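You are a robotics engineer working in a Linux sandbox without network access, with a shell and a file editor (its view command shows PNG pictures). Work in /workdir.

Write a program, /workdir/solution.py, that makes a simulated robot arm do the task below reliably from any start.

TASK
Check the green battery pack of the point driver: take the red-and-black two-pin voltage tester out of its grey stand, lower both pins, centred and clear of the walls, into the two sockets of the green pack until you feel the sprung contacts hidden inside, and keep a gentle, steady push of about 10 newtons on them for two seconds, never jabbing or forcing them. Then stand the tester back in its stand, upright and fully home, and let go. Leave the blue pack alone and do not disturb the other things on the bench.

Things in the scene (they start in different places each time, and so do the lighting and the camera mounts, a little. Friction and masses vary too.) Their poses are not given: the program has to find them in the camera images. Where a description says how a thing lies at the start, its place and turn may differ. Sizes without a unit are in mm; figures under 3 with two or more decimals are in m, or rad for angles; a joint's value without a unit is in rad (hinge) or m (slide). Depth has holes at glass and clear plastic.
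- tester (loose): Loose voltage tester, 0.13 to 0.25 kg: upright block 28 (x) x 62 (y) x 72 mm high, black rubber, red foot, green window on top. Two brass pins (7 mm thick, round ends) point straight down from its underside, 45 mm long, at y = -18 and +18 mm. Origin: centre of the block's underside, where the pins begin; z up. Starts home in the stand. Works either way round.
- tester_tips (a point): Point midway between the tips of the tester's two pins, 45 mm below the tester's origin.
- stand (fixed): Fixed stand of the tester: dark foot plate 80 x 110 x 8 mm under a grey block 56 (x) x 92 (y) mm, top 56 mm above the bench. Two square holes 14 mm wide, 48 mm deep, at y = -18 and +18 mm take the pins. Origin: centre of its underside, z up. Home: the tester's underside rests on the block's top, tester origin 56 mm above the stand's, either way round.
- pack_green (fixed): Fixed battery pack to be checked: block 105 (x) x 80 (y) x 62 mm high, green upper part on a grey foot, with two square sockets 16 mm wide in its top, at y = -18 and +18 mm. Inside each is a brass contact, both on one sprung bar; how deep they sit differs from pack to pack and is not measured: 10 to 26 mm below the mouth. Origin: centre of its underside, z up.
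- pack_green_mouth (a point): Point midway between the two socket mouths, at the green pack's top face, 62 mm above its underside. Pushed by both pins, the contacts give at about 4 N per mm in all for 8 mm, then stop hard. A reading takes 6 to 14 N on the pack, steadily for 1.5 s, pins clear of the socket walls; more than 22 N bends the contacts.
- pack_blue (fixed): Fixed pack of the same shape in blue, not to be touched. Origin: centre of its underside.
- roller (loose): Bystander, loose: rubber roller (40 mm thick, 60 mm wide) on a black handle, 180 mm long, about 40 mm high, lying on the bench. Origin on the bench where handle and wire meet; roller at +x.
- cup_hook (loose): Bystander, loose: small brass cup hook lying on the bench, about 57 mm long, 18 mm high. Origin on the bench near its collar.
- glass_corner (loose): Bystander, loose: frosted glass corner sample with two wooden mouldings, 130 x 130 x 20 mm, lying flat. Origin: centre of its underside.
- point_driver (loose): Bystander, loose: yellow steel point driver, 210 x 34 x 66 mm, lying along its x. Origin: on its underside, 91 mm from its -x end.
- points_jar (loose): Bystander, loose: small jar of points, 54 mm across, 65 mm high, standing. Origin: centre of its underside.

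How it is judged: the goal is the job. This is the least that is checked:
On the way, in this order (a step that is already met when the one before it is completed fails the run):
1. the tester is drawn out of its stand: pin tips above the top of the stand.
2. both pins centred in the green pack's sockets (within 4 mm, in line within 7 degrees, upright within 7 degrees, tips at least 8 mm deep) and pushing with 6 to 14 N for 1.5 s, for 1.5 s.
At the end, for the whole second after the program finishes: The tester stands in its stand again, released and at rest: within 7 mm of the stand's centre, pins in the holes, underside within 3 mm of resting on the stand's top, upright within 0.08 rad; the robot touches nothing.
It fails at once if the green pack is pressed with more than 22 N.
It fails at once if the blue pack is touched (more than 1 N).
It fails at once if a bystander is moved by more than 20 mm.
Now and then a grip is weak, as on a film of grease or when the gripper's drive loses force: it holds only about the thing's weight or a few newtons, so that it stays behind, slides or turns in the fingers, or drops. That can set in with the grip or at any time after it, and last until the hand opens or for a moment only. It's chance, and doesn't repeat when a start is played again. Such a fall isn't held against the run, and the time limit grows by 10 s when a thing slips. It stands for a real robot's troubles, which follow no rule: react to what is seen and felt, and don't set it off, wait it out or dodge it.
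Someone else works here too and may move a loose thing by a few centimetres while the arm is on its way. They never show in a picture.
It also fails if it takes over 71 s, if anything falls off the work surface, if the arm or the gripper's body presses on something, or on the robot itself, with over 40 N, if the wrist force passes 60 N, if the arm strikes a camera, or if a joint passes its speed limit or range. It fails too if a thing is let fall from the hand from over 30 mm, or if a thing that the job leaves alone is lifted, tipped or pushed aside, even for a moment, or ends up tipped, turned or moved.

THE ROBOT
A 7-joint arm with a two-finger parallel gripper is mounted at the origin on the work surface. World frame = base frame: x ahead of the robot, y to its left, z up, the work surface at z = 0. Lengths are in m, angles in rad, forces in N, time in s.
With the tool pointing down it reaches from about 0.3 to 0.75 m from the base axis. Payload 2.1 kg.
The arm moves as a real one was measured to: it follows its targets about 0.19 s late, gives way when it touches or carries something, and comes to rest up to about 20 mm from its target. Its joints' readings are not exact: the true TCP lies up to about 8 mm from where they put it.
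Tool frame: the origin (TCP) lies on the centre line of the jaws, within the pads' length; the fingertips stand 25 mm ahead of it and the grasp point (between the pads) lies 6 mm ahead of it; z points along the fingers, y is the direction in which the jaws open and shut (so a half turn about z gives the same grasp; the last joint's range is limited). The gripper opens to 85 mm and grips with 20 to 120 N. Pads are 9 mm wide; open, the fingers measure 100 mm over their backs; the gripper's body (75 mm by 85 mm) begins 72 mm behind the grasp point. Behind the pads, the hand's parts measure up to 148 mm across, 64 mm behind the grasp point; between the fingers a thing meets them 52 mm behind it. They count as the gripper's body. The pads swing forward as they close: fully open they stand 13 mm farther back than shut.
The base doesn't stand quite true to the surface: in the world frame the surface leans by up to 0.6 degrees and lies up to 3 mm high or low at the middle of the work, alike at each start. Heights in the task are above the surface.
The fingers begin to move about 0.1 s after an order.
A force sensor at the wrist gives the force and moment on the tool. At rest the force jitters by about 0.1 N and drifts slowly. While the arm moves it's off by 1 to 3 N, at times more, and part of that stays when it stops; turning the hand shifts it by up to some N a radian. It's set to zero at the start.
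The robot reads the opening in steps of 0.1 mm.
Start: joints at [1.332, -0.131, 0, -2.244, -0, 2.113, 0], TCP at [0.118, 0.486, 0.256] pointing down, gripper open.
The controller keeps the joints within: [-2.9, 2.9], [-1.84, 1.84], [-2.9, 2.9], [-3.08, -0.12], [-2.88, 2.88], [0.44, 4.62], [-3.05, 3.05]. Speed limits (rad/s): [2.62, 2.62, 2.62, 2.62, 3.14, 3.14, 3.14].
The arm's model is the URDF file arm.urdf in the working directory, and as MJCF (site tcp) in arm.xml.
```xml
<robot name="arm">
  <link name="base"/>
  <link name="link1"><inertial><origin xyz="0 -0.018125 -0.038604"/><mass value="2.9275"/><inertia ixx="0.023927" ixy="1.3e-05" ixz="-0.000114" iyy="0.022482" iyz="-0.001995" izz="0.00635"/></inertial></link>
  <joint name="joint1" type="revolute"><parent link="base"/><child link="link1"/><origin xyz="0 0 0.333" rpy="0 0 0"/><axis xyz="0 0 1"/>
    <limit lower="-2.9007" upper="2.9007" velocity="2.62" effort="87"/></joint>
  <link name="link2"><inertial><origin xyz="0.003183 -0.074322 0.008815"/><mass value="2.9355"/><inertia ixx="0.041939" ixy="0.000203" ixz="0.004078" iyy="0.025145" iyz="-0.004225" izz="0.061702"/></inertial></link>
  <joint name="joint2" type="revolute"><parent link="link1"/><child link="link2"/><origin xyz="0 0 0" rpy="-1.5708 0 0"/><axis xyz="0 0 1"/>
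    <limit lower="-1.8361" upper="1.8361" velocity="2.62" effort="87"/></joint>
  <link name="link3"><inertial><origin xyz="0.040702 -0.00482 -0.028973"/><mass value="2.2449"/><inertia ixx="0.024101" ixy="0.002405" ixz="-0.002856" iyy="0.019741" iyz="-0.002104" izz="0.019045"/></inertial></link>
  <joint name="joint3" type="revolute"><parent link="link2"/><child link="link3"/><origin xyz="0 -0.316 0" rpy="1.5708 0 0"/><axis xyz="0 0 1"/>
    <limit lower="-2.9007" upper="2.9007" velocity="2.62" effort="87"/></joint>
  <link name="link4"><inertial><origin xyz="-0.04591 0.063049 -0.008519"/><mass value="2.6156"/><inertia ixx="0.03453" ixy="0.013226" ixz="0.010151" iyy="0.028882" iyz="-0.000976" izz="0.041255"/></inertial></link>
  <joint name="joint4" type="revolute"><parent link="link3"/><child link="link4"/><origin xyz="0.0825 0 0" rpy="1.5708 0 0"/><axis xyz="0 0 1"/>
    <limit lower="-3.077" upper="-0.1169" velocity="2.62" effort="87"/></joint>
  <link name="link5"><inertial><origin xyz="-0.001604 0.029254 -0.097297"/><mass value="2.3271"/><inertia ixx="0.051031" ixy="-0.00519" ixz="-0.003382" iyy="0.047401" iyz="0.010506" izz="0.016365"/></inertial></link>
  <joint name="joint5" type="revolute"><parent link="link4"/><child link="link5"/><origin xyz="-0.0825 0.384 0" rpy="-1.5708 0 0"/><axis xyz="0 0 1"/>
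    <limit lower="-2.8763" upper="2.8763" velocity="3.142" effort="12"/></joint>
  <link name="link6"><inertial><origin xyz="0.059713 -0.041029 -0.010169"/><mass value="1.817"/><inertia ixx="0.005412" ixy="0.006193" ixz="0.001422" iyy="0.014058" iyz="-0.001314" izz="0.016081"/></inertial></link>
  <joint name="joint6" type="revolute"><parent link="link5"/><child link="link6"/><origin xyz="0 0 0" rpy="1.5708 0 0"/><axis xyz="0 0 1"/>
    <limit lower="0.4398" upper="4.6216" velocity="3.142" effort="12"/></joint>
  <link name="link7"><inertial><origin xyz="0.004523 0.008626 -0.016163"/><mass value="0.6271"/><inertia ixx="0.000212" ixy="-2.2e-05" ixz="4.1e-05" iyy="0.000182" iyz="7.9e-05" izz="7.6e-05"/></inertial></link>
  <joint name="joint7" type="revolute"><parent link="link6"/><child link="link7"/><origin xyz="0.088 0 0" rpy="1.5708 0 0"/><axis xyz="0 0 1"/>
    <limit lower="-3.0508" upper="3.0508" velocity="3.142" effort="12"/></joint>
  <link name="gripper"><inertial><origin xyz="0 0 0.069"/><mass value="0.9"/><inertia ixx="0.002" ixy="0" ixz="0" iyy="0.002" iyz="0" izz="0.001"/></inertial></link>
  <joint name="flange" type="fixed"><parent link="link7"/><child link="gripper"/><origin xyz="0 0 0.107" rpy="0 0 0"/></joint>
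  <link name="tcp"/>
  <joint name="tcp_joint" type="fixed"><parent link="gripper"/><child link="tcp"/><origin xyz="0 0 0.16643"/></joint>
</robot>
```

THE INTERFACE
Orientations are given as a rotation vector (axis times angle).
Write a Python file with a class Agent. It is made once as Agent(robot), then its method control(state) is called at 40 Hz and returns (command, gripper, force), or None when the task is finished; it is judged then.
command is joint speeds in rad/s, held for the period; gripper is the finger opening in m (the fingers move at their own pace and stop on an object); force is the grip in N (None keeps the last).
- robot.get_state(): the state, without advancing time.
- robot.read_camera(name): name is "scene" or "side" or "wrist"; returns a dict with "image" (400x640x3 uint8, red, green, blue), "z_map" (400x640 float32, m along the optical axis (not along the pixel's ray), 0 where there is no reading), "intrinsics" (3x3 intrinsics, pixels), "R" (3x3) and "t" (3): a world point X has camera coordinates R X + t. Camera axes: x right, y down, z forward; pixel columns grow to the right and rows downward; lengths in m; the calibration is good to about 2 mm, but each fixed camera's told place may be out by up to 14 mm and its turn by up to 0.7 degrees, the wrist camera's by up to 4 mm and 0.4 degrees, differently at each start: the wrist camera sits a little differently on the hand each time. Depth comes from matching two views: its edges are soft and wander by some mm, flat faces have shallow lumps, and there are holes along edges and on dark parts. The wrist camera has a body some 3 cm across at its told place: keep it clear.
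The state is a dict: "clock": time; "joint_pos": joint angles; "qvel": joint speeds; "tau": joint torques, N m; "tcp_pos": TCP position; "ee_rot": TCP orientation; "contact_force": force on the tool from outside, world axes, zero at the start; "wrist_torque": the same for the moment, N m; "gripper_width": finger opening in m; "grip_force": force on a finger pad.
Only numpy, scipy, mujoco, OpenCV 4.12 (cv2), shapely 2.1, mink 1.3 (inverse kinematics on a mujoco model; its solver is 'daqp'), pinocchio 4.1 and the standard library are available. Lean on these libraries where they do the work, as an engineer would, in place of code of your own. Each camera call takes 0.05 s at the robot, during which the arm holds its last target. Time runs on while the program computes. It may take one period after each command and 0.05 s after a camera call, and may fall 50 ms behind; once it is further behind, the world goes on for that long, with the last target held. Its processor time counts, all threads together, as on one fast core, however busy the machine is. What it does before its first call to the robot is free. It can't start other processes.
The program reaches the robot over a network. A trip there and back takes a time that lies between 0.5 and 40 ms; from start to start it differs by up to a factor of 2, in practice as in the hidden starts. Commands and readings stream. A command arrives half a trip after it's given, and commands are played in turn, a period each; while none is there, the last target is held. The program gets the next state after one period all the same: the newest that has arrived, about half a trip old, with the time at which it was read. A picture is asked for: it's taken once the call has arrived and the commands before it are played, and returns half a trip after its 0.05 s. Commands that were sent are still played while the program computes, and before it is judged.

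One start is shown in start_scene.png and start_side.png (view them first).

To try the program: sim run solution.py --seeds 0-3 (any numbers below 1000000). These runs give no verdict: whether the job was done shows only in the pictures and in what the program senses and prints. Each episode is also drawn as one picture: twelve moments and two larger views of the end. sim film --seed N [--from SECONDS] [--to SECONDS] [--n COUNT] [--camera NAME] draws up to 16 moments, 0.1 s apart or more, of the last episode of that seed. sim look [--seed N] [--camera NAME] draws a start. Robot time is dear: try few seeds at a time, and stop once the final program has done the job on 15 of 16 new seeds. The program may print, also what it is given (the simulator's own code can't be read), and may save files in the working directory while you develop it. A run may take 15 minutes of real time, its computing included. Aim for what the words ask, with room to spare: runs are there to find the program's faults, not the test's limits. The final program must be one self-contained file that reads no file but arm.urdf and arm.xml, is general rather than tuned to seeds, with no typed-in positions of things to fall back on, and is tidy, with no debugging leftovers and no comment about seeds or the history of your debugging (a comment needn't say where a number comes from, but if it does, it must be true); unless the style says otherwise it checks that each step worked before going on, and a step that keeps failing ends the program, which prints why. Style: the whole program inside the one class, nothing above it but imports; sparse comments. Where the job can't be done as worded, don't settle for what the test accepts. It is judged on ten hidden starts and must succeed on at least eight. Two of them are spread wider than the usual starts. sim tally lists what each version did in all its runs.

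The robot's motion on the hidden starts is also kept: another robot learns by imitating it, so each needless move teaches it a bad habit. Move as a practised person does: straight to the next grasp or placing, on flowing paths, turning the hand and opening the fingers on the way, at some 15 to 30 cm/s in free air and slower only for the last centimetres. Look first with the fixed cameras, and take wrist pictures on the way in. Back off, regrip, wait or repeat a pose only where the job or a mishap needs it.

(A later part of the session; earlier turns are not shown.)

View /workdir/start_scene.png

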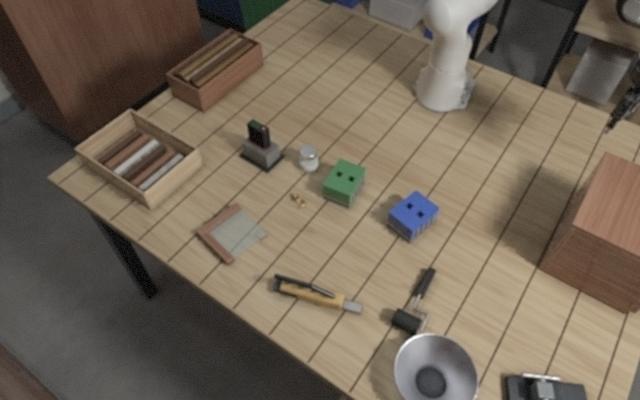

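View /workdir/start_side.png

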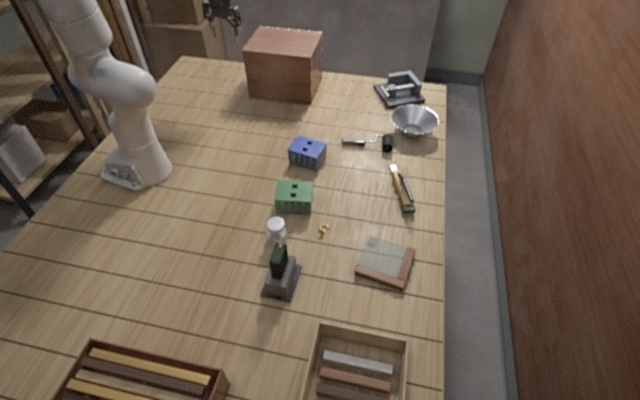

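```bash
cd /workdir && cat solution.py | sed -n 1,420p
```

```bash
cd /workdir && cat solution.py | sed -n '421,$p'
```

```bash
cd /workdir && cat dev/dbg.py dev/drop.py dev/rep.py dev/pl.py; sim tally
```

```text
from collections import deque
from itertools import product
from types import SimpleNamespace

import cv2
import mink
import mujoco
import numpy as np
from scipy.optimize import least_squares
from scipy.spatial import cKDTree
from scipy.spatial.transform import Rotation


class Agent:
    """Takes the tester from its stand, presses it into the green pack and puts it back.

    The job is a generator that yields once per control period. Poses are 4x4 matrices.
    Hand coordinates are (x, y, z, yaw, tilt about x, tilt about y). A site is the stand or the pack.
    """

    class Failure(Exception):
        pass

    class Dropped(Exception):
        pass

    DT = 0.025
    TRIES = 5
    SPEED = 0.30
    OPEN, WIDE_OPEN = 0.060, 0.085
    GRIP, SQUEEZE = 60.0, 120.0
    PUSH, HOLD_TIME = 10.0, 2.2
    PIN, GRASP_HEIGHT = 0.045, 0.050
    CARRY_HEIGHT, HOVER, LOOK_HEIGHT = 0.100, 0.013, 0.24
    FLAT, BETWEEN_PADS, FULL = [0, 1, 5], [0, 2, 4], [0, 1, 2, 3, 4, 5]
    HALF_TURN = np.diag([-1.0, -1, 1, 1])

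    # Boxes are (centre y, half x, half y, bottom, top); rims are (centre y, half x, half y, z).
    BLOCK = (0, 0.0137, 0.0306, 0.0, 0.0722)
    TESTER = [BLOCK] + [(y, 0.003, 0.003, -0.045, 0.0) for y in (-0.018, 0.018)]
    WINDOW = (-0.0070, 0.0102, 0.0175, 0.0725)
    STAND = [(0, 0.028, 0.046, -0.1, 0.056), (0, 0.014, 0.031, 0.0, 0.128)]
    STAND_RIMS = [(0, 0.028, 0.046, 0.056), (0, 0.040, 0.055, 0.006)] + [
        (y, 0.007, 0.007, 0.056) for y in (-0.018, 0.018)]
    PACK = [(0, 0.0525, 0.040, -0.1, 0.062)]
    PACK_RIMS = [(0, 0.0525, 0.040, 0.062)] + [(y, 0.008, 0.008, 0.062) for y in (-0.018, 0.018)]

    # The arm's own impedance, friction, uncompensated loads and delay, which the servo cancels.
    JOINT_K = np.diag([40.0, 30, 50, 25, 35, 25, 10])
    JOINT_D = np.diag([5.5, 7.3, 4.3, 6.2, 2.0, 2.5, 1.4])
    FLANGE_K = np.diag([400.0] * 3 + [15.0] * 3)
    FLANGE_D = np.diag([38.0] * 3 + [1.9] * 3)
    FRICTION = np.array([0.67, 0.81, 0.68, 0.68, 0.54, 0.63, 0.35])
    HAND_LOAD, TESTER_LOAD, DELAY = 4.2, 1.9, 0.10
    TOP_SPEED = 0.7 * np.array([2.62] * 4 + [3.14] * 3)

    def __init__(self, robot):
        self.robot = robot
        self.model = mujoco.MjModel.from_xml_path("arm.xml")
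        self.model.opt.gravity[:] = 0
        self.dynamics = mujoco.MjData(self.model)
        self.ik = mink.Configuration(self.model)
        self.ik_limits = [mink.ConfigurationLimit(self.model, min_distance_from_limits=0.06)]
        self.tcp_task = mink.FrameTask("tcp", "site", 1.0, 1.0)
        self.elbow_task = mink.PostureTask(self.model, [0, 0, 0.03, 0, 0, 0, 0], gain=0.02)
        self.elbow_task.set_target(np.zeros(7))
        self.stand = SimpleNamespace(name="stand", top=0.056, shallowest=self.PIN, deepest=self.PIN,
                                     boxes=self.STAND, outline=self.outline(self.STAND_RIMS))
        self.pack = SimpleNamespace(name="green pack", top=0.062, shallowest=0.010, deepest=0.030,
                                    boxes=self.PACK, outline=self.outline(self.PACK_RIMS))
        self.strokes = []
        self.forces = deque(maxlen=6)
        self.tare = np.zeros(3)
        self.opening, self.push = self.OPEN, 0.0
        self.held = self.gripped = None  # the tester's pose in the hand: now, and when it was gripped
        self.insecure = self.checked = self.picture_due = False
        self.script = self.job()

    def control(self, state):
        self.observe(state)
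        holding = self.gripped is not None
        self.insecure |= holding and state["grip_force"] < 0.8 * self.GRIP
        try:
            if holding and state["gripper_width"] < 0.018:
                self.script.throw(self.Dropped())
            else:
                next(self.script)
        except StopIteration:
            return None
        except self.Failure as reason:
            print("Stopped:", reason)
            return None
        return self.servo(), self.opening, self.SQUEEZE if self.insecure else self.GRIP

    def observe(self, state):
        self.state = state
        self.tcp = self.pose(state["tcp_pos"], state["ee_rot"])
        self.forces.append(state["contact_force"])

    # ---- The job

    def job(self):
        self.start_servo()
        self.find_jaws()
        self.survey()
        self.observe(self.robot.get_state())
        yield
        for attempt in range(self.TRIES):
            try:
                if attempt:
                    yield from self.recover()
                if not self.checked:
                    yield from self.reach()
                    yield from self.close()
                    yield from self.draw_out(self.stand)
                    yield from self.carry_to(self.pack)
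                    yield from self.check_pack()
                    yield from self.draw_out(self.pack)
                    yield from self.carry_to(self.stand)
                    yield from self.put_back()
                print("The pack is checked and the tester is back in its stand.")
                return
            except self.Dropped:
                print("The tester is out of the fingers; fetching it.")
                self.halt()
                self.let_go(self.OPEN)
                self.held, self.push = None, 0.0
        raise self.Failure("the tester keeps getting lost")

    def reach(self):
        """Brings the open hand down onto the tester, correcting from wrist pictures on the way."""
        self.opening = self.OPEN
        above = self.top_grasp(self.stand.pose @ self.pose([0, 0, self.stand.top]), self.stand)
        above[2] = self.goal[2]
        self.swing_clear_of_base(self.move(above, self.SPEED))
        yield from self.until(lambda: self.distance_to_go() < 0.07 and self.time_to_go() < 0.6)
        yield from self.confirm_home()
        self.move(self.top_grasp(self.tester, self.stand), 0.16)
        yield from self.until(lambda: self.distance_to_go() < 0.085)
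        self.find_tester_in_stand((yield from self.look()))
        self.move(self.top_grasp(self.tester, self.stand), 0.05)

    def draw_out(self, site):
        """Lifts the pins out of the holes, unless the grip turns out poor on the way."""
        for _ in range(self.TRIES):
            start = self.clearance(site)
            self.lift(self.CARRY_HEIGHT - site.top - start)
            yield from self.until(lambda: self.insecure or self.clearance(site) > start + 0.016)
            if not self.insecure:
                self.find_tester_in_hand((yield from self.look()))
            yield from self.until(lambda: self.insecure or self.clearance(site) > 0.002)
            if not self.insecure:
                return
            self.halt()
            yield from self.until(lambda: not self.strokes)
            yield from self.sight(site)
            yield from self.insert(site)
        raise self.Failure(f"the tester keeps slipping in the {site.name}")

    def carry_to(self, site):
        self.move(self.over(site, self.CARRY_HEIGHT - site.top), self.SPEED)
        while self.time_to_go() > 1.1:
            yield from self.wait(0.6)
            self.find_tester_in_hand((yield from self.look()))
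            if self.insecure:
                self.move(self.over(site, self.CARRY_HEIGHT - site.top), self.SPEED)
        yield from self.until(lambda: self.time_to_go() < 0.35)
        yield from self.sight(site)

    def check_pack(self):
        for _ in range(self.TRIES):
            if (yield from self.insert(self.pack)):
                yield from self.press()
            if self.checked:
                return
        raise self.Failure("no steady reading on the green pack")

    def put_back(self):
        for _ in range(self.TRIES):
            yield from self.line_up(self.stand)
            yield from self.lower_into(self.stand)
            if self.clearance(self.stand) < 0.0025 - self.PIN:
                break
            print("The tester is not home; trying again.")
        else:
            raise self.Failure("the tester does not go home in its stand")
        yield from self.open(min(self.state["gripper_width"] + 0.034, self.WIDE_OPEN))
        self.held = None
        self.move(self.backed_off(self.goal, 0.06), 0.15)
        yield from self.until(lambda: not self.strokes)
        yield from self.confirm_home()

    def confirm_home(self):
        for _ in range(self.TRIES):
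            if self.find_tester_in_stand((yield from self.look())):
                return
            yield from self.wait(0.15)
        raise self.Dropped()

    def insert(self, site):
        """Says whether the pins rest in the holes, firmly held. A poor grip is renewed there."""
        yield from self.line_up(site)
        yield from self.lower_into(site)
        if not self.inside(site):
            print(f"The pins missed the holes of the {site.name}; trying again.")
            return False
        if self.insecure:
            yield from self.regrip(site)
            return False
        return True

    def line_up(self, site):
        """Centres the pins just above the holes, or just off the contacts if they are in the sockets."""
        if self.inside(site) and site is self.stand:
            return
        height = self.clearance(site) + 0.003 if self.inside(site) else self.HOVER
        self.move(self.over(site, height), 0.1)
        for _ in range(self.TRIES):
            yield from self.until(lambda: self.time_to_go() < 0.2)
            seen = yield from self.sight(site)
            goal = self.over(site, height)
            settled = np.linalg.norm((goal - self.goal)[:3]) < 0.005
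            self.move(goal, 0.1)
            if seen and settled:
                return
        raise self.Failure(f"cannot line the pins up with the {site.name}")

    def lower_into(self, site):
        """Lowers the pins into the holes until something is felt, and looks where they are."""
        if self.inside(site):
            yield from self.until(lambda: not self.strokes)
        yield from self.wait(0.15)
        self.tare = np.mean(self.forces, axis=0)
        deadline = self.state["clock"] + 6
        while self.state["clock"] < deadline:
            height = self.clearance(site)
            in_air = height > 0.003
            if self.load() > (7 if in_air else 3) or height < -site.deepest - 0.004:
                break
            if in_air or abs(self.load()) < 1.5:
                self.tare += (0.15 if in_air else 0.03) * (self.state["contact_force"] - self.tare)
            speed = min(0.03 + 4 * max(0, -height), 0.013 + 2.5 * max(0, height + site.shallowest - 0.005))
            if height > 0:
                speed *= np.clip((0.002 + 0.25 * height - self.offset(site)) / 0.001, 0.1, 1)
            self.shift([0, 0, -speed * self.DT, 0, 0, 0], 0.25)
            yield
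        yield from self.sight(site)

    def press(self):
        """Pushes on the contacts; the pack is checked if the push was steady, long enough and centred."""
        touch = self.clearance(self.pack)
        steady_since = began = self.state["clock"]
        self.push = 2.0
        while self.state["clock"] < steady_since + self.HOLD_TIME:
            error = self.PUSH - self.load()
            self.push = np.clip(self.push + 2.5 * error * self.DT, 0.1, 18)
            if abs(error) > 1.5:
                steady_since = self.state["clock"]
            if touch - self.clearance(self.pack) > 0.0045 or steady_since > began + 4:
                self.push = 0.0
                break
            yield
        yield from self.sight(self.pack)
        self.checked = self.push > 0 and self.offset(self.pack) < 0.003
        while self.push > 0:
            self.push = max(0, self.push - 30 * self.DT)
            yield
        if self.insecure:
            yield from self.regrip(self.pack)

    def regrip(self, site):
        """Grips afresh while the holes carry the tester and the fingers keep it from tipping."""
        print(f"The grip is poor; renewing it in the {site.name}.")
        upright = site.pose @ self.pose([0, 0, site.top + self.clearance(site) + self.PIN])
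        y_axis = (self.tcp @ self.held)[:3, 1]
        self.tester = upright if upright[:3, 1] @ y_axis > 0 else upright @ self.HALF_TURN
        yield from self.open(0.038)
        self.move(self.top_grasp(self.tester, site), 0.06)
        yield from self.close()
        yield from self.sight(site)

    def close(self):
        yield from self.until(lambda: self.time_to_go() < 0.2)
        yield from self.until(lambda: self.distance_to_go() < 0.006, timeout=1.0)
        self.opening = 0.0
        yield from self.wait(0.15)
        yield from self.until(lambda: self.state["grip_force"] > 0.9 * self.GRIP, timeout=0.5)
        self.held = np.linalg.inv(self.tcp) @ self.tester
        self.held[1, 3] = self.jaw_centre
        self.gripped, self.sightings = self.held, 0

    def let_go(self, width):
        self.opening, self.gripped, self.insecure = width, None, False

    def open(self, width):
        free = self.state["gripper_width"] + 0.009
        self.let_go(width)
        yield from self.until(lambda: self.state["gripper_width"] > free, timeout=1.0)

    # ---- Fetching a dropped tester

    def recover(self):
        """Gets a lost tester back into its stand, and leaves the open hand above it."""
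        lost_at = self.tcp[:2, 3]
        self.rise_to_look()
        yield from self.until(lambda: not self.strokes)
        if self.find_tester_in_stand((yield from self.look())):
            return
        spot = self.find_change(lost_at)
        yaw = self.goal[3]
        self.move(np.r_[spot + 0.05 * np.array([np.cos(yaw), np.sin(yaw)]), self.LOOK_HEIGHT, yaw, 0, 0], self.SPEED)
        yield from self.until(lambda: not self.strokes)
        obstacles = self.find_loose_tester((yield from self.look(stride=2)), spot)
        grasp, self.opening, place_yaw = self.plan_pick_up(obstacles)
        self.move(self.backed_off(grasp, 0.08), 0.2)
        yield from self.until(lambda: self.time_to_go() < 0.2)
        self.move(grasp, 0.08)
        yield from self.until(lambda: not self.strokes)
        yield from self.close()
        self.lift(max(0.07, 0.19 - self.goal[2]))
        yield from self.until(lambda: self.time_to_go() < 0.4)
        self.find_tester_in_hand((yield from self.look()))
        self.stand.yaw = place_yaw
        yield from self.carry_to(self.stand)
        yield from self.put_back()
        self.rise_to_look()
        yield from self.until(lambda: self.time_to_go() < 0.4)
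        self.choose_hand_turns()

    def rise_to_look(self):
        self.move(np.r_[self.goal[:2], self.LOOK_HEIGHT, self.goal[3], 0, 0], 0.2)

    def plan_pick_up(self, obstacles):
        """Picks a grasp, slanted if need be, with which the tester can be both lifted and stood in its stand."""
        options = []
        for across, slant, back in product(range(4), np.radians(range(-60, 61, 15)), (0, 0.006, 0.012)):
            turned = self.pose([0, 0, 0.044], [0, 0, np.pi / 2 * across]) @ self.pose([0, 0, 0], [0, np.pi + slant, 0])
            in_hand = np.linalg.inv(turned @ self.pose([0, -self.jaw_centre, -0.006 - back]))
            hand = self.tester @ np.linalg.inv(in_hand)
            width = self.OPEN if across % 2 else self.WIDE_OPEN
            if hand[2, 2] < -0.48 and abs(hand[2, 1]) < 0.6:
                room = min(self.room(hand @ self.pose([0, 0, -d]), width, obstacles) for d in (0, 0.03, 0.06))
                cost = slant**2 + np.arccos(-hand[2, 2]) ** 2 + 20 * back - 30 * min(room, 0.01)
                if room > 0:
                    options.append((cost, self.hand_coords(hand, np.arctan2(hand[1, 3], hand[0, 3])), in_hand, width))
        bearing = np.arctan2(self.stand.pose[1, 3], self.stand.pose[0, 3])
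        for _, grasp, in_hand, width in sorted(options, key=lambda option: option[0]):
            seat = self.stand.pose @ self.pose([0, 0, self.stand.top])
            places = [self.hand_coords(way @ np.linalg.inv(in_hand), bearing) for way in (seat, seat @ self.HALF_TURN)]
            for place in sorted(places, key=lambda coords: abs(coords[3] - grasp[3])):
                lifted = np.r_[grasp[:2], max(0.19, grasp[2] + 0.07), grasp[3:]]
                path = [self.goal, self.backed_off(grasp, 0.08), grasp, lifted, place + [0, 0, 0.09, 0, 0, 0], place]
                if self.room(self.hand_pose(place), width, obstacles) > 0 and self.reachable(path):
                    return grasp, width, place[3]
        raise self.Failure("the tester lies where it cannot be picked up safely")

    def room(self, hand, width, obstacles):
        """Least gap between the hand, as a set of balls, and the bench or the things on it."""
        finger = [(width / 2 + 0.003, 0.012, 0.006), (width / 2 + 0.003, -0.005, 0.009),
                  (width / 2 + 0.008, -0.028, 0.014), (width / 2 + 0.014, -0.058, 0.020)]
        balls = [(0, side * y, z, radius) for y, z, radius in finger for side in (-1, 1)]
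        balls += [(0, 0, -0.105, 0.046), (0, 0, -0.16, 0.05), (0, 0, -0.23, 0.06), (*self.camera_mount[:3, 3], 0.025)]
        centres, radii = self.local(np.linalg.inv(hand), np.array(balls)[:, :3]), np.array(balls)[:, 3]
        gaps = np.minimum(obstacles.query(centres, distance_upper_bound=0.08)[0], self.local(self.bench, centres)[:, 2])
        return np.min(gaps - radii)

    def reachable(self, path):
        arm = mink.Configuration(self.model, self.ik.q)
        for start, end in zip(path, path[1:]):
            for coords in np.linspace(start, end, 10):
                self.solve_ik(arm, coords, steps=3)
                missed = np.linalg.norm(self.tcp_task.compute_error(arm)) > 0.002
                cramped = np.hypot(*arm.data.body("link6").xpos[:2]) < 0.24
                if missed or cramped or arm.q[3] > -0.75:
                    return False
        return True

    # ---- Geometry

    @staticmethod
    def pose(position, rotvec=(0, 0, 0)):
        pose = np.eye(4)
        pose[:3, :3] = cv2.Rodrigues(np.array(rotvec, float))[0]
        pose[:3, 3] = position
        return pose

    @staticmethod
    def local(pose, points):
        return (points - pose[:3, 3]) @ pose[:3, :3]

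    @staticmethod
    def tilt_to(axis):
        """Rotation vector that takes the world's z onto the axis."""
        normal = np.array([-axis[1], axis[0], 0.0])
        return normal * np.arctan2(np.linalg.norm(normal), axis[2]) / max(np.linalg.norm(normal), 1e-9)

    def hand_pose(self, coords):
        tilted = self.pose(coords[:3], [*coords[4:], 0])
        return tilted @ self.pose([0, 0, 0], [0, 0, coords[3]]) @ np.diag([1, -1, -1, 1])

    def hand_coords(self, pose, near_yaw):
        tilt = self.tilt_to(-pose[:3, 2])
        x_axis = self.pose([0, 0, 0], tilt)[:3, :3].T @ pose[:3, 0]
        turn = np.arctan2(x_axis[1], x_axis[0]) - near_yaw
        return np.array([*pose[:3, 3], near_yaw + (turn + np.pi) % (2 * np.pi) - np.pi, *tilt[:2]])

    def backed_off(self, coords, distance):
        return coords - np.r_[distance * self.hand_pose(coords)[:3, 2], 0, 0, 0]

    def either_way(self, tester, in_hand, near_yaw):
        """Hand coordinates that go with this pose of the tester, whichever way round is nearer."""
        ways = (tester, tester @ self.HALF_TURN)
        options = [self.hand_coords(way @ np.linalg.inv(in_hand), near_yaw) for way in ways]
        return min(options, key=lambda coords: abs(coords[3] - near_yaw))

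    def top_grasp(self, tester, site):
        in_hand = self.pose([0, self.jaw_centre, self.GRASP_HEIGHT], np.array([1, 1, 0]) * np.pi / np.sqrt(2))
        return self.either_way(tester, in_hand, site.yaw)

    def over(self, site, clearance):
```

```text
        """Hand coordinates that hold the pin tips centred at this height above the site's top."""
        return self.either_way(site.pose @ self.pose([0, 0, site.top + clearance + self.PIN]), self.held, site.yaw)

    def choose_hand_turns(self):
        """Picks the ways round that need the least turning within the last joint's range."""
        def options(site):
            yaws = np.arctan2(site.pose[1, 1], site.pose[0, 1]) + np.pi * np.arange(-2, 3)
            return yaws[np.abs(yaws - np.arctan2(site.pose[1, 3], site.pose[0, 3])) < 2.7]

        pairs = product(options(self.stand), options(self.pack))
        self.stand.yaw, self.pack.yaw = min(pairs, key=lambda p: abs(p[0] - self.goal[3]) + 2 * abs(p[1] - p[0]))

    def tips(self, site):
        return self.local(site.pose, (self.tcp @ self.held @ [0, 0, -self.PIN, 1])[:3]) - [0, 0, site.top]

    def clearance(self, site):
        return self.tips(site)[2]

    def offset(self, site):
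        return np.linalg.norm(self.tips(site)[:2])

    def inside(self, site):
        return self.clearance(site) < -0.006 and self.offset(site) < 0.008

    def load(self):
        return (self.forces[-1][2] + self.forces[-2][2]) / 2 - self.tare[2]

    # ---- Motion

    def start_servo(self):
        self.target = np.array(self.state["joint_pos"])
        self.ik.update(self.target)
        self.plan = deque([self.target.copy()] * 10, maxlen=10)
        self.plan_clock = self.state["clock"]
        self.ref = self.hand_coords(self.tcp, self.target[0] - self.target[6])
        self.goal = self.ref.copy()
        self.bias, self.correction = np.zeros(7), np.zeros(7)

    def shift(self, delta, duration, delay=0.0):
        """Adds a smooth stroke to the reference. Strokes overlap, so that paths flow."""
        ticks = round(duration / self.DT)
        time = (np.arange(ticks) + 0.5) / ticks
        ramp = min(0.5, 0.55 / duration)
        speed = np.sin(np.pi / 2 * np.minimum(1, np.minimum(time, 1 - time) / ramp)) ** 2
        shares = np.r_[np.zeros(round(delay / self.DT)), speed / speed.sum()]
        self.strokes.append((np.array(delta), deque(shares)))
        self.goal = self.goal + delta

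    def move(self, goal, speed):
        self.plan_ahead()
        delta = goal - self.goal
        distance = np.linalg.norm(delta[:3])
        swing = np.arctan2(goal[1], goal[0]) - np.arctan2(self.goal[1], self.goal[0])
        turn = max(abs(delta[3]), abs(delta[3] - swing), 2 * np.linalg.norm(delta[4:]))
        cruise = max(distance / speed, turn / 1.3)
        duration = max(cruise + min(cruise, 0.55), np.sqrt(10 * distance), 0.45)
        self.shift(delta, duration)
        return duration

    def lift(self, height):
        self.move(self.goal + [0, 0, height, 0, 0, 0], 0.12)

    def swing_clear_of_base(self, duration):
        middle = (self.ref + self.goal)[:2] / 2
        radius = np.linalg.norm(middle)
        bulge = np.r_[middle / radius * max(0, 0.38 - radius), 0, 0, 0, 0]
        self.shift(bulge, duration / 2)
        self.shift(-bulge, duration / 2, delay=duration / 2)

    def halt(self):
        """Drops what is left of all strokes and brakes smoothly."""
        step = sum((delta * shares[0] for delta, shares in self.strokes), np.zeros(6))
        braking = np.cos(np.linspace(0, np.pi / 2, 14)[1:-1]) ** 2
        self.strokes = [(step, deque(braking))]
        self.goal = self.ref + step * braking.sum()

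    def time_to_go(self):
        return self.DT * max((len(shares) for _, shares in self.strokes), default=0)

    def distance_to_go(self):
        return np.linalg.norm(self.goal[:3] - self.tcp[:3, 3])

    def wait(self, duration):
        for _ in range(round(duration / self.DT)):
            yield

    def until(self, condition, timeout=8.0):
        deadline = self.state["clock"] + timeout
        while not condition() and self.state["clock"] < deadline:
            yield

    def solve_ik(self, arm, coords, steps=2):
        self.tcp_task.set_target(mink.SE3.from_matrix(self.hand_pose(coords)))
        for _ in range(steps):
            step = mink.solve_ik(arm, [self.tcp_task, self.elbow_task], 1.0, "daqp", 1e-5, limits=self.ik_limits)
            arm.integrate_inplace(step, 1.0)

    def plan_ahead(self, periods=0):
        """Brings the joint plan up to the clock and so many periods beyond."""
        while self.plan_clock < self.state["clock"] + self.DT * (periods - 0.5):
            self.plan_clock += self.DT
            if self.strokes:
                self.ref = self.ref + sum(delta * shares.popleft() for delta, shares in self.strokes)
                self.strokes = [stroke for stroke in self.strokes if stroke[1]]
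                self.solve_ik(self.ik, self.ref)
            self.plan.append(self.ik.q)

    def servo(self):
        """Joint speeds that steer the arm's soft, sticky controller along the plan."""
        self.plan_ahead(2 if self.picture_due else 1)  # the target stands still during a picture
        plan = np.array(self.plan)
        speed = (plan[-1] - plan[-3]) / (2 * self.DT)
        acceleration = (plan[-1] - 2 * plan[-2] + plan[-3]) / self.DT**2
        times = self.plan_clock + self.DT * np.arange(1 - len(plan), 1)
        moments = self.state["clock"] - self.DELAY + self.DT * np.array([-1, 0, 1])
        before, expected, after = np.array([np.interp(moments, times, joint) for joint in plan.T]).T
        error = np.clip(expected - self.state["joint_pos"], -0.02, 0.02)
        speed_error = (after - before) / (2 * self.DT) - self.state["qvel"]

        data, jac = self.dynamics, np.zeros((6, 7))
        data.qpos, data.qvel, data.qacc = plan[-2], speed, acceleration
        mujoco.mj_inverse(self.model, data)
        mujoco.mj_jacBody(self.model, data, jac[:3], jac[3:], self.model.body("gripper").id)
        stiffness = self.JOINT_K + jac.T @ self.FLANGE_K @ jac
        damping = self.JOINT_D + jac.T @ self.FLANGE_D @ jac
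        if self.push > 0:  # while pressing, the force sets the height
            error -= np.linalg.pinv(jac)[:, 2] * (jac[2] @ error)

        slow = np.exp(-((np.abs(speed).max() / 0.18) ** 2))
        self.bias += 2.5 * slow * self.DT * stiffness @ np.clip(error, -0.004, 0.004) - 0.05 * (1 - slow) * self.bias
        self.bias = np.clip(self.bias, -2.2 * self.FRICTION, 2.2 * self.FRICTION)
        friction = self.FRICTION * np.tanh((speed + 0.03 * acceleration) / 0.011 + error / 0.0025)
        weight = self.HAND_LOAD + self.TESTER_LOAD * (self.held is not None)
        static = np.linalg.solve(stiffness, friction + self.bias + jac[2] * (weight - self.push))
        self.correction += 0.45 * (static + 0.55 * error + 0.05 * speed_error - self.correction)
        wanted = plan[-2] + self.correction + np.linalg.solve(stiffness, damping @ speed + data.qfrc_inverse)
        wanted = np.clip(wanted, self.model.jnt_range[:, 0] + 0.03, self.model.jnt_range[:, 1] - 0.03)
        command = np.clip((wanted - self.target) / self.DT, -self.TOP_SPEED, self.TOP_SPEED)
        self.target += command * self.DT
        return command

    # ---- Pictures and model fitting

    def snapshot(self, name, stride):
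        """Takes a picture; adds its point cloud and the bench's plane as this picture sees it."""
        shot = self.robot.read_camera(name)
        view = SimpleNamespace(image=shot["image"], depth=shot["z_map"], K=shot["intrinsics"], camera=np.eye(4))
        view.camera[:3, :3], view.camera[:3, 3] = shot["R"].T, -shot["R"].T @ shot["t"]
        view.smooth = cv2.GaussianBlur(cv2.sqrt(view.image.astype(np.float32)), (5, 5), 0.7)
        view.nearest = cv2.erode(np.where(view.depth > 0, view.depth, np.float32(9)), np.ones((7, 7)))
        view.pixels = rows, cols = tuple(stride * index for index in np.nonzero(view.depth[::stride, ::stride]))
        rays = np.c_[cols, rows, np.ones(len(rows))] @ np.linalg.inv(view.K).T
        view.points = (rays * view.depth[rows, cols, None] - shot["t"]) @ shot["R"]
        sample = view.points[:: 1 + len(rows) // 4000]
        sample = sample[(np.hypot(*sample[:, :2].T) < 0.9) & (np.abs(sample[:, 2]) < 0.05)]
        if len(sample) < 100:
            raise self.Failure(f"the {name} camera does not see the bench")
        terms = np.c_[sample[:, :2], np.ones(len(sample))]
        plane = np.array([0, 0, np.median(sample[:, 2])])
        for band in (0.015, 0.008, 0.005, 0.003):
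            flat = np.abs(terms @ plane - sample[:, 2]) < band
            plane = np.linalg.lstsq(terms[flat], sample[flat, 2], rcond=None)[0]
        view.bench = self.pose([0, 0, plane[2]], self.tilt_to([-plane[0], -plane[1], 1]))
        view.heights = self.local(view.bench, view.points)[:, 2]
        return view

    def look(self, stride=3):
        """Takes a wrist picture on the move."""
        self.picture_due = True
        try:
            yield
        finally:
            self.picture_due = False
        view = self.snapshot("wrist", stride)
        self.observe(self.robot.get_state())
        return view

    def on_bench(self, view, pose):
        """The same place and turn, standing on the bench as the view sees it."""
        flat = np.linalg.inv(view.bench) @ pose
        return view.bench @ self.pose([*flat[:2, 3], 0], [0, 0, np.arctan2(flat[1, 0], flat[0, 0])])

    def project(self, view, pose, points):
        seen = self.local(np.linalg.inv(pose) @ view.camera, points)
        return (seen @ view.K.T)[:, :2] / seen[:, 2:], seen[:, 2]

    def surface_distance(self, pose, points, boxes):
        points, distances = self.local(pose, points), []
        for y, half_x, half_y, bottom, top in boxes:
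            gap = np.abs(points - [0, y, (top + bottom) / 2]) - [half_x, half_y, (top - bottom) / 2]
            distances.append(np.linalg.norm(np.maximum(gap, 0), axis=1) + np.minimum(gap.max(axis=1), 0))
        return np.min(distances, axis=0)

    def adjust(self, pose, free, residuals):
        """Moves the pose in its free directions to minimise the residuals; returns it and the cost."""
        def moved(values):
            twist = np.zeros(6)
            twist[free] = values - origin
            return pose @ self.pose(twist[:3] * 0.001, twist[3:] * 0.02)

        origin = np.full(len(free), 10.0)  # also sets the size of the solver's first step
        fit = least_squares(lambda values: residuals(moved(values)), origin, loss="cauchy", max_nfev=12, ftol=1e-3)
        return moved(fit.x), fit.cost

    def fit_cloud(self, pose, points, boxes, free, noise):
        points = points[:: 1 + len(points) // 300]
        return self.adjust(pose, free, lambda p: self.surface_distance(p, points, boxes) / noise)

    @staticmethod
    def outline(rims, lines=()):
        """Sample points and directions along rectangles and straight lines."""
        lines = list(lines)
        for y, half_x, half_y, z in rims:
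            corners = [(a * half_x, y + b * half_y, z) for a, b in ((1, 1), (-1, 1), (-1, -1), (1, -1))]
            lines += zip(corners, corners[1:] + corners[:1])
        points, directions = [], []
        for start, end in np.array(lines):
            length = np.linalg.norm(end - start)
            count = max(6, round(length / 0.003))
            points.append(start + np.linspace(0.002, length - 0.002, count)[:, None] * (end - start) / length)
            directions.append(np.tile((end - start) / length, (count, 1)))
        return np.vstack(points), np.vstack(directions)

    def match_edges(self, view, pose, outline, reach):
        """Finds the image edge near each unhidden outline point; returns their residual function."""
        points, directions = outline
        pixels, depths = self.project(view, pose, points)
        along = self.project(view, pose, points + 0.001 * directions)[0] - pixels
        normals = along[:, ::-1] * [1, -1] / np.linalg.norm(along, axis=1, keepdims=True)
        framed = np.clip(pixels, 6, np.array(view.depth.shape[::-1]) - 7)
        cols, rows = np.rint(framed).astype(int).T
        visible = (framed == pixels).all(axis=1) & (view.nearest[rows, cols] > depths - 0.02)
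        steps = np.arange(-reach - 0.5, reach + 0.6, 0.25)
        probes = (pixels[:, None] + steps[:, None] * normals[:, None]).astype(np.float32)
        profiles = cv2.remap(view.smooth, probes, None, cv2.INTER_CUBIC)
        contrast = np.linalg.norm(profiles[:, 4:] - profiles[:, :-4], axis=2)
        peaks = (contrast[:, 1:-1] >= contrast[:, :-2]) & (contrast[:, 1:-1] >= contrast[:, 2:])
        steps = steps[3:-3]
        score = peaks * contrast[:, 1:-1] * np.exp(-((steps / reach) ** 2))
        good = visible & (score.max(axis=1) > 0.25)
        found = (pixels + steps[score.argmax(axis=1), None] * normals)[good]
        points, normals = points[good], normals[good]
        return lambda p: ((self.project(view, p, points)[0] - found) * normals).sum(axis=1) / 0.5

    def fit_edges(self, view, pose, outline, free, extra=lambda pose: []):
        """Fits the outline to the picture; returns the pose and the number of points that agree."""
        for reach in (5, 2.5):
            edges = self.match_edges(view, pose, outline, reach)
            if len(edges(pose)) < 10:
                return pose, 0
            pose = self.adjust(pose, free, lambda p: np.r_[edges(p), extra(p)])[0]
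        return pose, np.sum(np.abs(edges(pose)) < 2)

    # ---- Finding things

    def find_jaws(self):
        """Notes where the wrist camera sits on the hand, and where it sees the jaws' centre line."""
        view = self.snapshot("wrist", stride=2)
        self.camera_mount = np.linalg.inv(self.tcp) @ view.camera
        points = self.local(self.tcp, view.points)
        across = points[(np.abs(points - [0, 0, -0.008]) < [0.025, 0.08, 0.022]).all(axis=1), 1]
        self.jaw_centre = (np.median(across[across > 0]) + np.median(across[across < 0])) / 2

    @staticmethod
    def raised_things(view):
        """Marks the points of things on the bench within reach, and sorts them by colour."""
        red, green, blue = view.image[view.pixels].T.astype(float)
        x, y, _ = view.points.T
        raised = (view.heights > 0.015) & (view.heights < 0.14) & (x > 0.2) & (np.hypot(x, y) < 0.85)
        grey = raised & (np.abs(red - blue) < 0.2 * green + 4)
        return SimpleNamespace(all=raised, grey=grey, dark=grey & (green < 90),
                               green=raised & (green > 1.1 * red) & (green > 1.05 * blue))

    @staticmethod
    def densest(name, *clouds):
        """The place on the bench where all of the clouds have the most points."""
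        grid, score = np.arange(-0.9, 0.9, 0.005), 1.0
        for points in clouds:
            score = score * cv2.GaussianBlur(np.histogram2d(*points[:, :2].T, (grid, grid))[0], (0, 0), 5)
        if score.max() ** (1 / len(clouds)) < 0.1:
            raise Agent.Failure(f"the fixed cameras do not find the {name}")
        return grid[list(np.unravel_index(score.argmax(), score.shape))]

    def survey(self):
        """Finds the stand and the green pack roughly with the fixed cameras."""
        self.first_views = {name: self.snapshot(name, stride=1) for name in ("scene", "side")}
        seen = [(view, self.raised_things(view)) for view in self.first_views.values()]
        tester = np.vstack([view.points[things.dark & (view.heights > 0.085)] for view, things in seen])
        block = np.vstack([view.points[things.grey & (view.heights < 0.065)] for view, things in seen])
        lid = np.vstack([view.points[things.green & (np.abs(view.heights - 0.058) < 0.015)] for view, things in seen])
        for site, clouds in ((self.stand, [tester, block]), (self.pack, [lid])):
            centre, fits = self.densest(site.name, *clouds), []
            for view, things in seen:
                near = view.points[things.all & (np.linalg.norm(view.points[:, :2] - centre, axis=1) < 0.075)]
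                if len(near) > 100:
                    guesses = [self.on_bench(view, self.pose([*centre, 0], [0, 0, yaw])) for yaw in (-1, 0, 1)]
                    tries = [self.fit_cloud(guess, near, site.boxes, self.FLAT, 0.005) for guess in guesses]
                    fits.append(min(tries, key=lambda fit: fit[1])[0])
            if not fits:
                raise self.Failure(f"the fixed cameras see too little of the {site.name}")
            yaw = np.angle(sum(complex(fit[0, 0], fit[1, 0]) ** 2 for fit in fits)) / 2
            site.pose = self.pose([*np.mean([fit[:2, 3] for fit in fits], axis=0), 0], [0, 0, yaw])
        self.choose_hand_turns()

    def find_site(self, view, site):
        """Refines the site's pose from a wrist picture; says whether it was seen."""
        pose = self.on_bench(view, site.pose)
        around = np.abs(self.local(pose, view.points)[:, :2]) < np.array(site.boxes[0][1:3]) + 0.025
        points = view.points[around.all(axis=1) & (view.heights > 0.02) & (view.heights < site.top + 0.005)]
        if len(points) < 60:
            return False
        pose = self.fit_cloud(pose, points, site.boxes, self.FLAT, 0.004)[0]
        pose, support = self.fit_edges(view, pose, site.outline, self.FLAT)
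        if support >= 40:
            site.pose = pose
        return support >= 40

    def fit_tester(self, view, pose, points, free):
        """Fits the tester, seen end on, by its window, the edges of its near face and the depth."""
        half_x, half_y = self.BLOCK[1:3]
        near = half_y * np.sign(self.local(pose, view.camera[:3, 3])[1])
        foot = [((-0.012, near, 0), (0.012, near, 0))]
        flanks = [((x, 0.9 * near, 0.008), (x, 0.9 * near, 0.034)) for x in (-half_x, half_x)]
        return self.fit_edges(view, pose, self.outline([self.WINDOW], foot + flanks), free,
                              lambda p: self.surface_distance(p, points, [self.BLOCK]) / 0.001)[0]

    def window_green(self, view, pose):
        """How green the picture is where the tester's window would be; the window is off centre."""
        centre, half_x, half_y, z = self.WINDOW
        spots = [(x * half_x, centre + y * half_y, z) for x in (-0.5, 0, 0.5) for y in np.linspace(-0.9, 0.9, 12)]
        pixels = self.project(view, pose, np.array(spots))[0].astype(np.float32)
        red, green, _ = cv2.remap(view.image, pixels[None], None, cv2.INTER_LINEAR).mean(axis=(0, 1))
        return (green - red) / (green + red + 1)

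    def find_tester_in_stand(self, view):
        """Says whether the tester is seen standing home, and if so notes its pose."""
        if not self.find_site(view, self.stand):
            return False
        home = self.stand.pose @ self.pose([0, 0, self.stand.top])
        around = np.abs(self.local(home, view.points) - [0, 0, 0.045]) < [0.010, 0.04, 0.035]
        points = view.points[around.all(axis=1)]
        if len(points) < 15:
            return False
        home = max(home, home @ self.HALF_TURN, key=lambda way: self.window_green(view, way))
        pose = self.fit_tester(view, home, points, self.FLAT)
        if np.median(np.abs(self.surface_distance(pose, points, [self.BLOCK]))) > 0.003:
            return False
        self.tester = pose
        return True

    def find_tester_in_hand(self, view):
        """Updates the tester's pose in the hand, and notes whether it has slipped there."""
        hand = view.camera @ np.linalg.inv(self.camera_mount)
        room = [0.1, self.state["gripper_width"] / 2 - 0.004, 0.075]
        between = np.abs(self.local(hand, view.points) - [0, self.jaw_centre, 0.04]) < room
        points = view.points[between.all(axis=1) & (view.heights > 0.068)]
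        points = points[self.surface_distance(hand @ self.held, points, self.TESTER) < 0.025]
        if len(points) < 15:
            return
        points = points[:: 1 + len(points) // 400]
        moved_hand = self.adjust(hand, self.BETWEEN_PADS,
                                 lambda p: self.surface_distance(p @ self.held, points, self.TESTER) / 0.003)[0]
        pose = moved_hand @ self.held
        if abs(self.held[1, 0]) > 0.9:
            pose = self.fit_tester(view, pose, points, self.FULL)
        else:
            pose = self.fit_cloud(pose, points, self.TESTER, self.FULL, 0.001)[0]
        tip = [0, 0, -self.PIN, 1]
        change = np.linalg.inv(hand @ self.held) @ pose
        unmoved = np.linalg.norm((change @ tip - tip)[1:]) < 0.0015
        self.sightings = min(self.sightings + 1, 4) if unmoved else 1
        turn = Rotation.from_matrix(change[:3, :3]).as_rotvec()
        self.held = self.held @ self.pose(change[:3, 3] / self.sightings, turn / self.sightings)
        slip = (self.held - self.gripped) @ tip
        self.insecure |= abs(slip[2]) > 0.003 or abs(slip[0]) > 0.006

    def sight(self, site):
        view = yield from self.look()
        self.find_tester_in_hand(view)
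        return self.find_site(view, site)

    def find_change(self, near):
        """Where the fixed cameras see something dark that was not there at the start."""
        clouds = []
        for name, first in self.first_views.items():
            view = self.snapshot(name, stride=1)
            new = view.depth[view.pixels] < first.nearest[view.pixels] - 0.005
            close = np.linalg.norm(view.points[:, :2] - near, axis=1) < 0.35
            clouds.append(view.points[self.raised_things(view).dark & new & close])
        self.observe(self.robot.get_state())
        return self.densest("dropped tester", np.vstack(clouds))

    def find_loose_tester(self, view, spot):
        """Finds the tester in any pose near the spot; returns everything else as obstacles."""
        self.bench, loose = view.bench, (view.heights > 0.006) & (view.heights < 0.18)
        others = view.points[loose]
        for site in (self.stand, self.pack):
            self.find_site(view, site)
            loose &= self.surface_distance(site.pose, view.points, site.boxes[:1]) > 0.005
        dark = view.points[loose & self.raised_things(view).dark]
        dark = dark[np.linalg.norm(dark[:, :2] - spot, axis=1) < 0.06]
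        if len(dark) < 50:
            raise self.Dropped()
        centre = np.median(dark, axis=0)
        points = view.points[loose & (np.linalg.norm(view.points - centre, axis=1) < 0.09)]
        guesses = [self.pose(centre - [0, 0, depth], [0, 0, yaw]) @ self.pose([0, 0, 0], lying) @ self.pose([0, 0, -0.036])
                   for lying, depth in (([0, 0, 0], 0.03), ([0, np.pi / 2, 0], 0.012), ([np.pi / 2, 0, 0], 0.026))
                   for yaw in np.arange(8) * np.pi / 4]
        pose = min((self.fit_cloud(g, points, self.TESTER, self.FULL, 0.003) for g in guesses), key=lambda f: f[1])[0]
        pose = self.fit_cloud(pose, points, self.TESTER, self.FULL, 0.0015)[0]
        if np.median(np.abs(self.surface_distance(pose, dark, self.TESTER))) > 0.003:
            raise self.Dropped()
        self.tester = max(pose, pose @ self.HALF_TURN, key=lambda way: self.window_green(view, way))
        tall = [v.points[(v.heights > 0.145) & (v.heights < 0.22) & (v.points[:, 0] > 0.15)] for v in self.first_views.values()]
        return cKDTree(np.vstack([others[self.surface_distance(pose, others, self.TESTER) > 0.008], *tall]))
```

```text
import sys,os,pickle,time,traceback,numpy as np
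sys.path.insert(0,'/workdir')
import solution
from scipy.spatial.transform import Rotation as Ro
np.set_printoptions(precision=1,suppress=True,linewidth=200)
def show(T): return np.r_[T[:3,3]*1e3,Ro.from_matrix(T[:3,:3]).as_euler('xyz',True)]
class Rec:
    def __init__(s,r,a): s.r=r; s.a=a; s.pics=[]
    def get_state(s): return s.r.get_state()
    def read_camera(s,n):
        c=s.r.read_camera(n); s.pics.append(dict(c,name=n,st=s.a.state,held=s.a.held)); return c
class Agent(solution.Agent):
    def __init__(s,r):
        super().__init__(Rec(r,s)); s.L=[]; s.ev=[]; s.sup=[]
    def P(s,*a): s.ev.append(' '.join(['%.2f'%s.state['clock']]+[str(x) for x in a]))
    def stack(s):
        g=s.script; o=[]
        while g is not None and hasattr(g,'gi_code'): o.append(g.gi_code.co_name); g=g.gi_yieldfrom
        return '/'.join(o[1:])
    def control(s,st):
        try: o=super().control(st)
        except Exception: traceback.print_exc(file=sys.stdout); o=None
        if o is None:
            f='/workdir/data/run_%d_%d.pkl'%(time.time()%1e6,os.getpid()); pickle.dump((s.L,s.robot.pics,s.ev),open(f,'wb')); print(f); s.summary()
            return None
        e=dict(st,ref=s.ref.copy(),cmd=o[0],tag=s.stack(),push=s.push,tare=s.tare,open=o[1])
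        if s.held is not None:
            si=min((s.stand,s.pack),key=s.offset); e['tips']=s.tips(si); e['site']=si.name
        s.L.append(e); return o
    def fit_edges(s,*k,**kw):
        o=super().fit_edges(*k,**kw); s.sup.append(int(o[1])); return o
    def find_site(s,v,site):
        b=site.pose; s.sup=[]; o=super().find_site(v,site); s.P('site',site.name,o,s.sup,show(site.pose),'d',(site.pose-b)[:3,3]*1e3, *(('tips',s.tips(site)*1e3) if s.held is not None else ())); return o
    def find_tester_in_hand(s,v):
        s.sup=[]; o=super().find_tester_in_hand(v); s.P('held',s.insecure,'jaw %.1f'%(s.jaw_centre*1e3),s.sup,*((show(s.held),(s.held@[0,0,-.045,1])[:3]*1e3) if s.held is not None else ())); return o
    def find_tester_in_stand(s,v):
        o=super().find_tester_in_stand(v)
        s.P('tester',o,s.sup,show(np.linalg.inv(s.stand.pose)@s.tester) if o else ''); return o
    def find_change(s,n):
        o=super().find_change(n); s.P('change',o*1e3); return o
    def find_loose_tester(s,v,n):
        o=super().find_loose_tester(v,n); s.P('loose',show(s.tester),s.tester[:3,2]); return o
    def plan_pick_up(s,ob):
        t=time.process_time(); o=super().plan_pick_up(ob); s.P('plan',o[0][:3]*1e3,np.degrees(o[0][3:]),o[1],np.degrees(o[2]),time.process_time()-t); return o
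    def summary(s):
        o=[]
        for si in (s.stand,s.pack):
            T=np.array([l['tips'] for l in s.L if l.get('site')==si.name and l['tips'][2]<0 and np.hypot(*l['tips'][:2])<.02]).reshape(-1,3)
            if len(T): o.append('%s maxoff %s depth %.1f'%(si.name,np.abs(T[:,:2]).max(0)*1e3,T[:,2].min()*1e3))
        F=[(l['contact_force']-l['tare'])[2] for l in s.L if 'press' in l['tag']]
        g=[l['grip_force'] for l in s.L if l['open']==0 and 'close' not in l['tag']]
        print(*o,'Fmax %.1f'%max(F+[0]),'grip min %.0f'%min(g+[99]),'stand',show(s.stand.pose)[[0,1,5]],'pack',show(s.pack.pose)[[0,1,5]]); print(s.ev[-1])
import sys; sys.path.insert(0,'/workdir/dev')
import dbg,numpy as np
class Agent(dbg.Agent):
    t0=None; done=False
    def control(s,st):
        o=super().control(st)
        if o is None or s.done: return o
        if s.t0 is None and 'carry_to' in s.stack() and s.offset(s.stand)>.4*np.linalg.norm((s.stand.pose-s.pack.pose)[:2,3]): s.t0=st['clock']
        if s.t0 is not None:
            if st['clock']<s.t0+.25: return o[0],.04,o[2]
            s.done=True
        return o
import sys,pickle,numpy as np
np.set_printoptions(precision=1,suppress=True,linewidth=200)
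L,pics,ev=pickle.load(open(sys.argv[1],'rb'))
step=int(sys.argv[2]) if len(sys.argv)>2 else 0; t0,t1=map(float,sys.argv[3:5]) if len(sys.argv)>4 else (0,999)
out=[(float(e.split()[0]),'   * '+e) for e in ev]; last=None
for i,l in enumerate(L):
    tag=l['tag'].replace('/until','').replace('/look','').replace('/sight','').replace('/find_tester_in_stand','')
    if (step and i%step==0) or tag!=last:
        out.append((l['clock'],'%.2f %s p%s e%s tips%s F%s push %.1f w %.1f g %.0f'%(l['clock'],tag,l['tcp_pos']*1e3,(l['tcp_pos']-l['ref'][:3])*1e3,l.get('tips',np.zeros(0))*1e3,l['contact_force']-l['tare'],l['push'],l['gripper_width']*1e3,l['grip_force'])))
    last=tag
for t,s in sorted(out,key=lambda x:x[0]):
    if t0<=t<=t1: print(s)
import sys,pickle; sys.path.insert(0,'dev'); import plot,numpy as np,cv2
ims=[]
for f in sys.argv[1:]:
    L,_,_=pickle.load(open(f,'rb')); t=np.array([l['clock'] for l in L]); p=np.array([l['tcp_pos'] for l in L])
    k=np.r_[True,np.diff(t)>1e-4]; L=[l for l,a in zip(L,k) if a]; t=t[k]; p=p[k]
    ims+=[plot.panel(t,np.gradient(p,t,axis=0),.4,'v',H=120),plot.panel(t,[l.get('tips',np.zeros(3))*[1e3,1e3,100] for l in L],6,'tips',H=120),plot.panel(t,[np.r_[l['contact_force']-l['tare'],l['grip_force']/7] for l in L],12,'F',H=120),plot.panel(t,[l['cmd'] for l in L],2,'cmd',H=100)]
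cv2.imwrite('pics/z.png',np.vstack(ims))
version 1, dev/probe0.py: 4 runs, on seeds 0-3; peak wrist force 0 N, highest fall 0 mm, largest shift of a thing to be left alone 0 mm
version 2, dev/probe1.py: 1 runs, on seeds 1; peak wrist force 4 N, highest fall 0 mm, largest shift of a thing to be left alone 0 mm
version 3, dev/dbg.py: 1 runs, on seeds 1; peak wrist force 23 N, highest fall 31 mm, largest shift of a thing to be left alone 0 mm
version 4, dev/dbg.py: 1 runs, on seeds 1; peak wrist force 7 N, highest fall 0 mm, largest shift of a thing to be left alone 0 mm
version 5, dev/wall.py: 3 runs, on seeds 2-4; peak wrist force 8 N, highest fall 0 mm, largest shift of a thing to be left alone 0 mm
version 6, dev/dbg.py: 8 runs, on seeds 5-12; peak wrist force 9 N, highest fall 0 mm, largest shift of a thing to be left alone 0 mm
version 7, dev/dbg.py: 12 runs, on seeds 13-24; peak wrist force 9 N, highest fall 0 mm, largest shift of a thing to be left alone 0 mm
version 8, dev/drop.py: 3 runs, on seeds 13,16,23; peak wrist force 9 N, highest fall 78 mm, largest shift of a thing to be left alone 32 mm
The program as it stands hasn't run.
```

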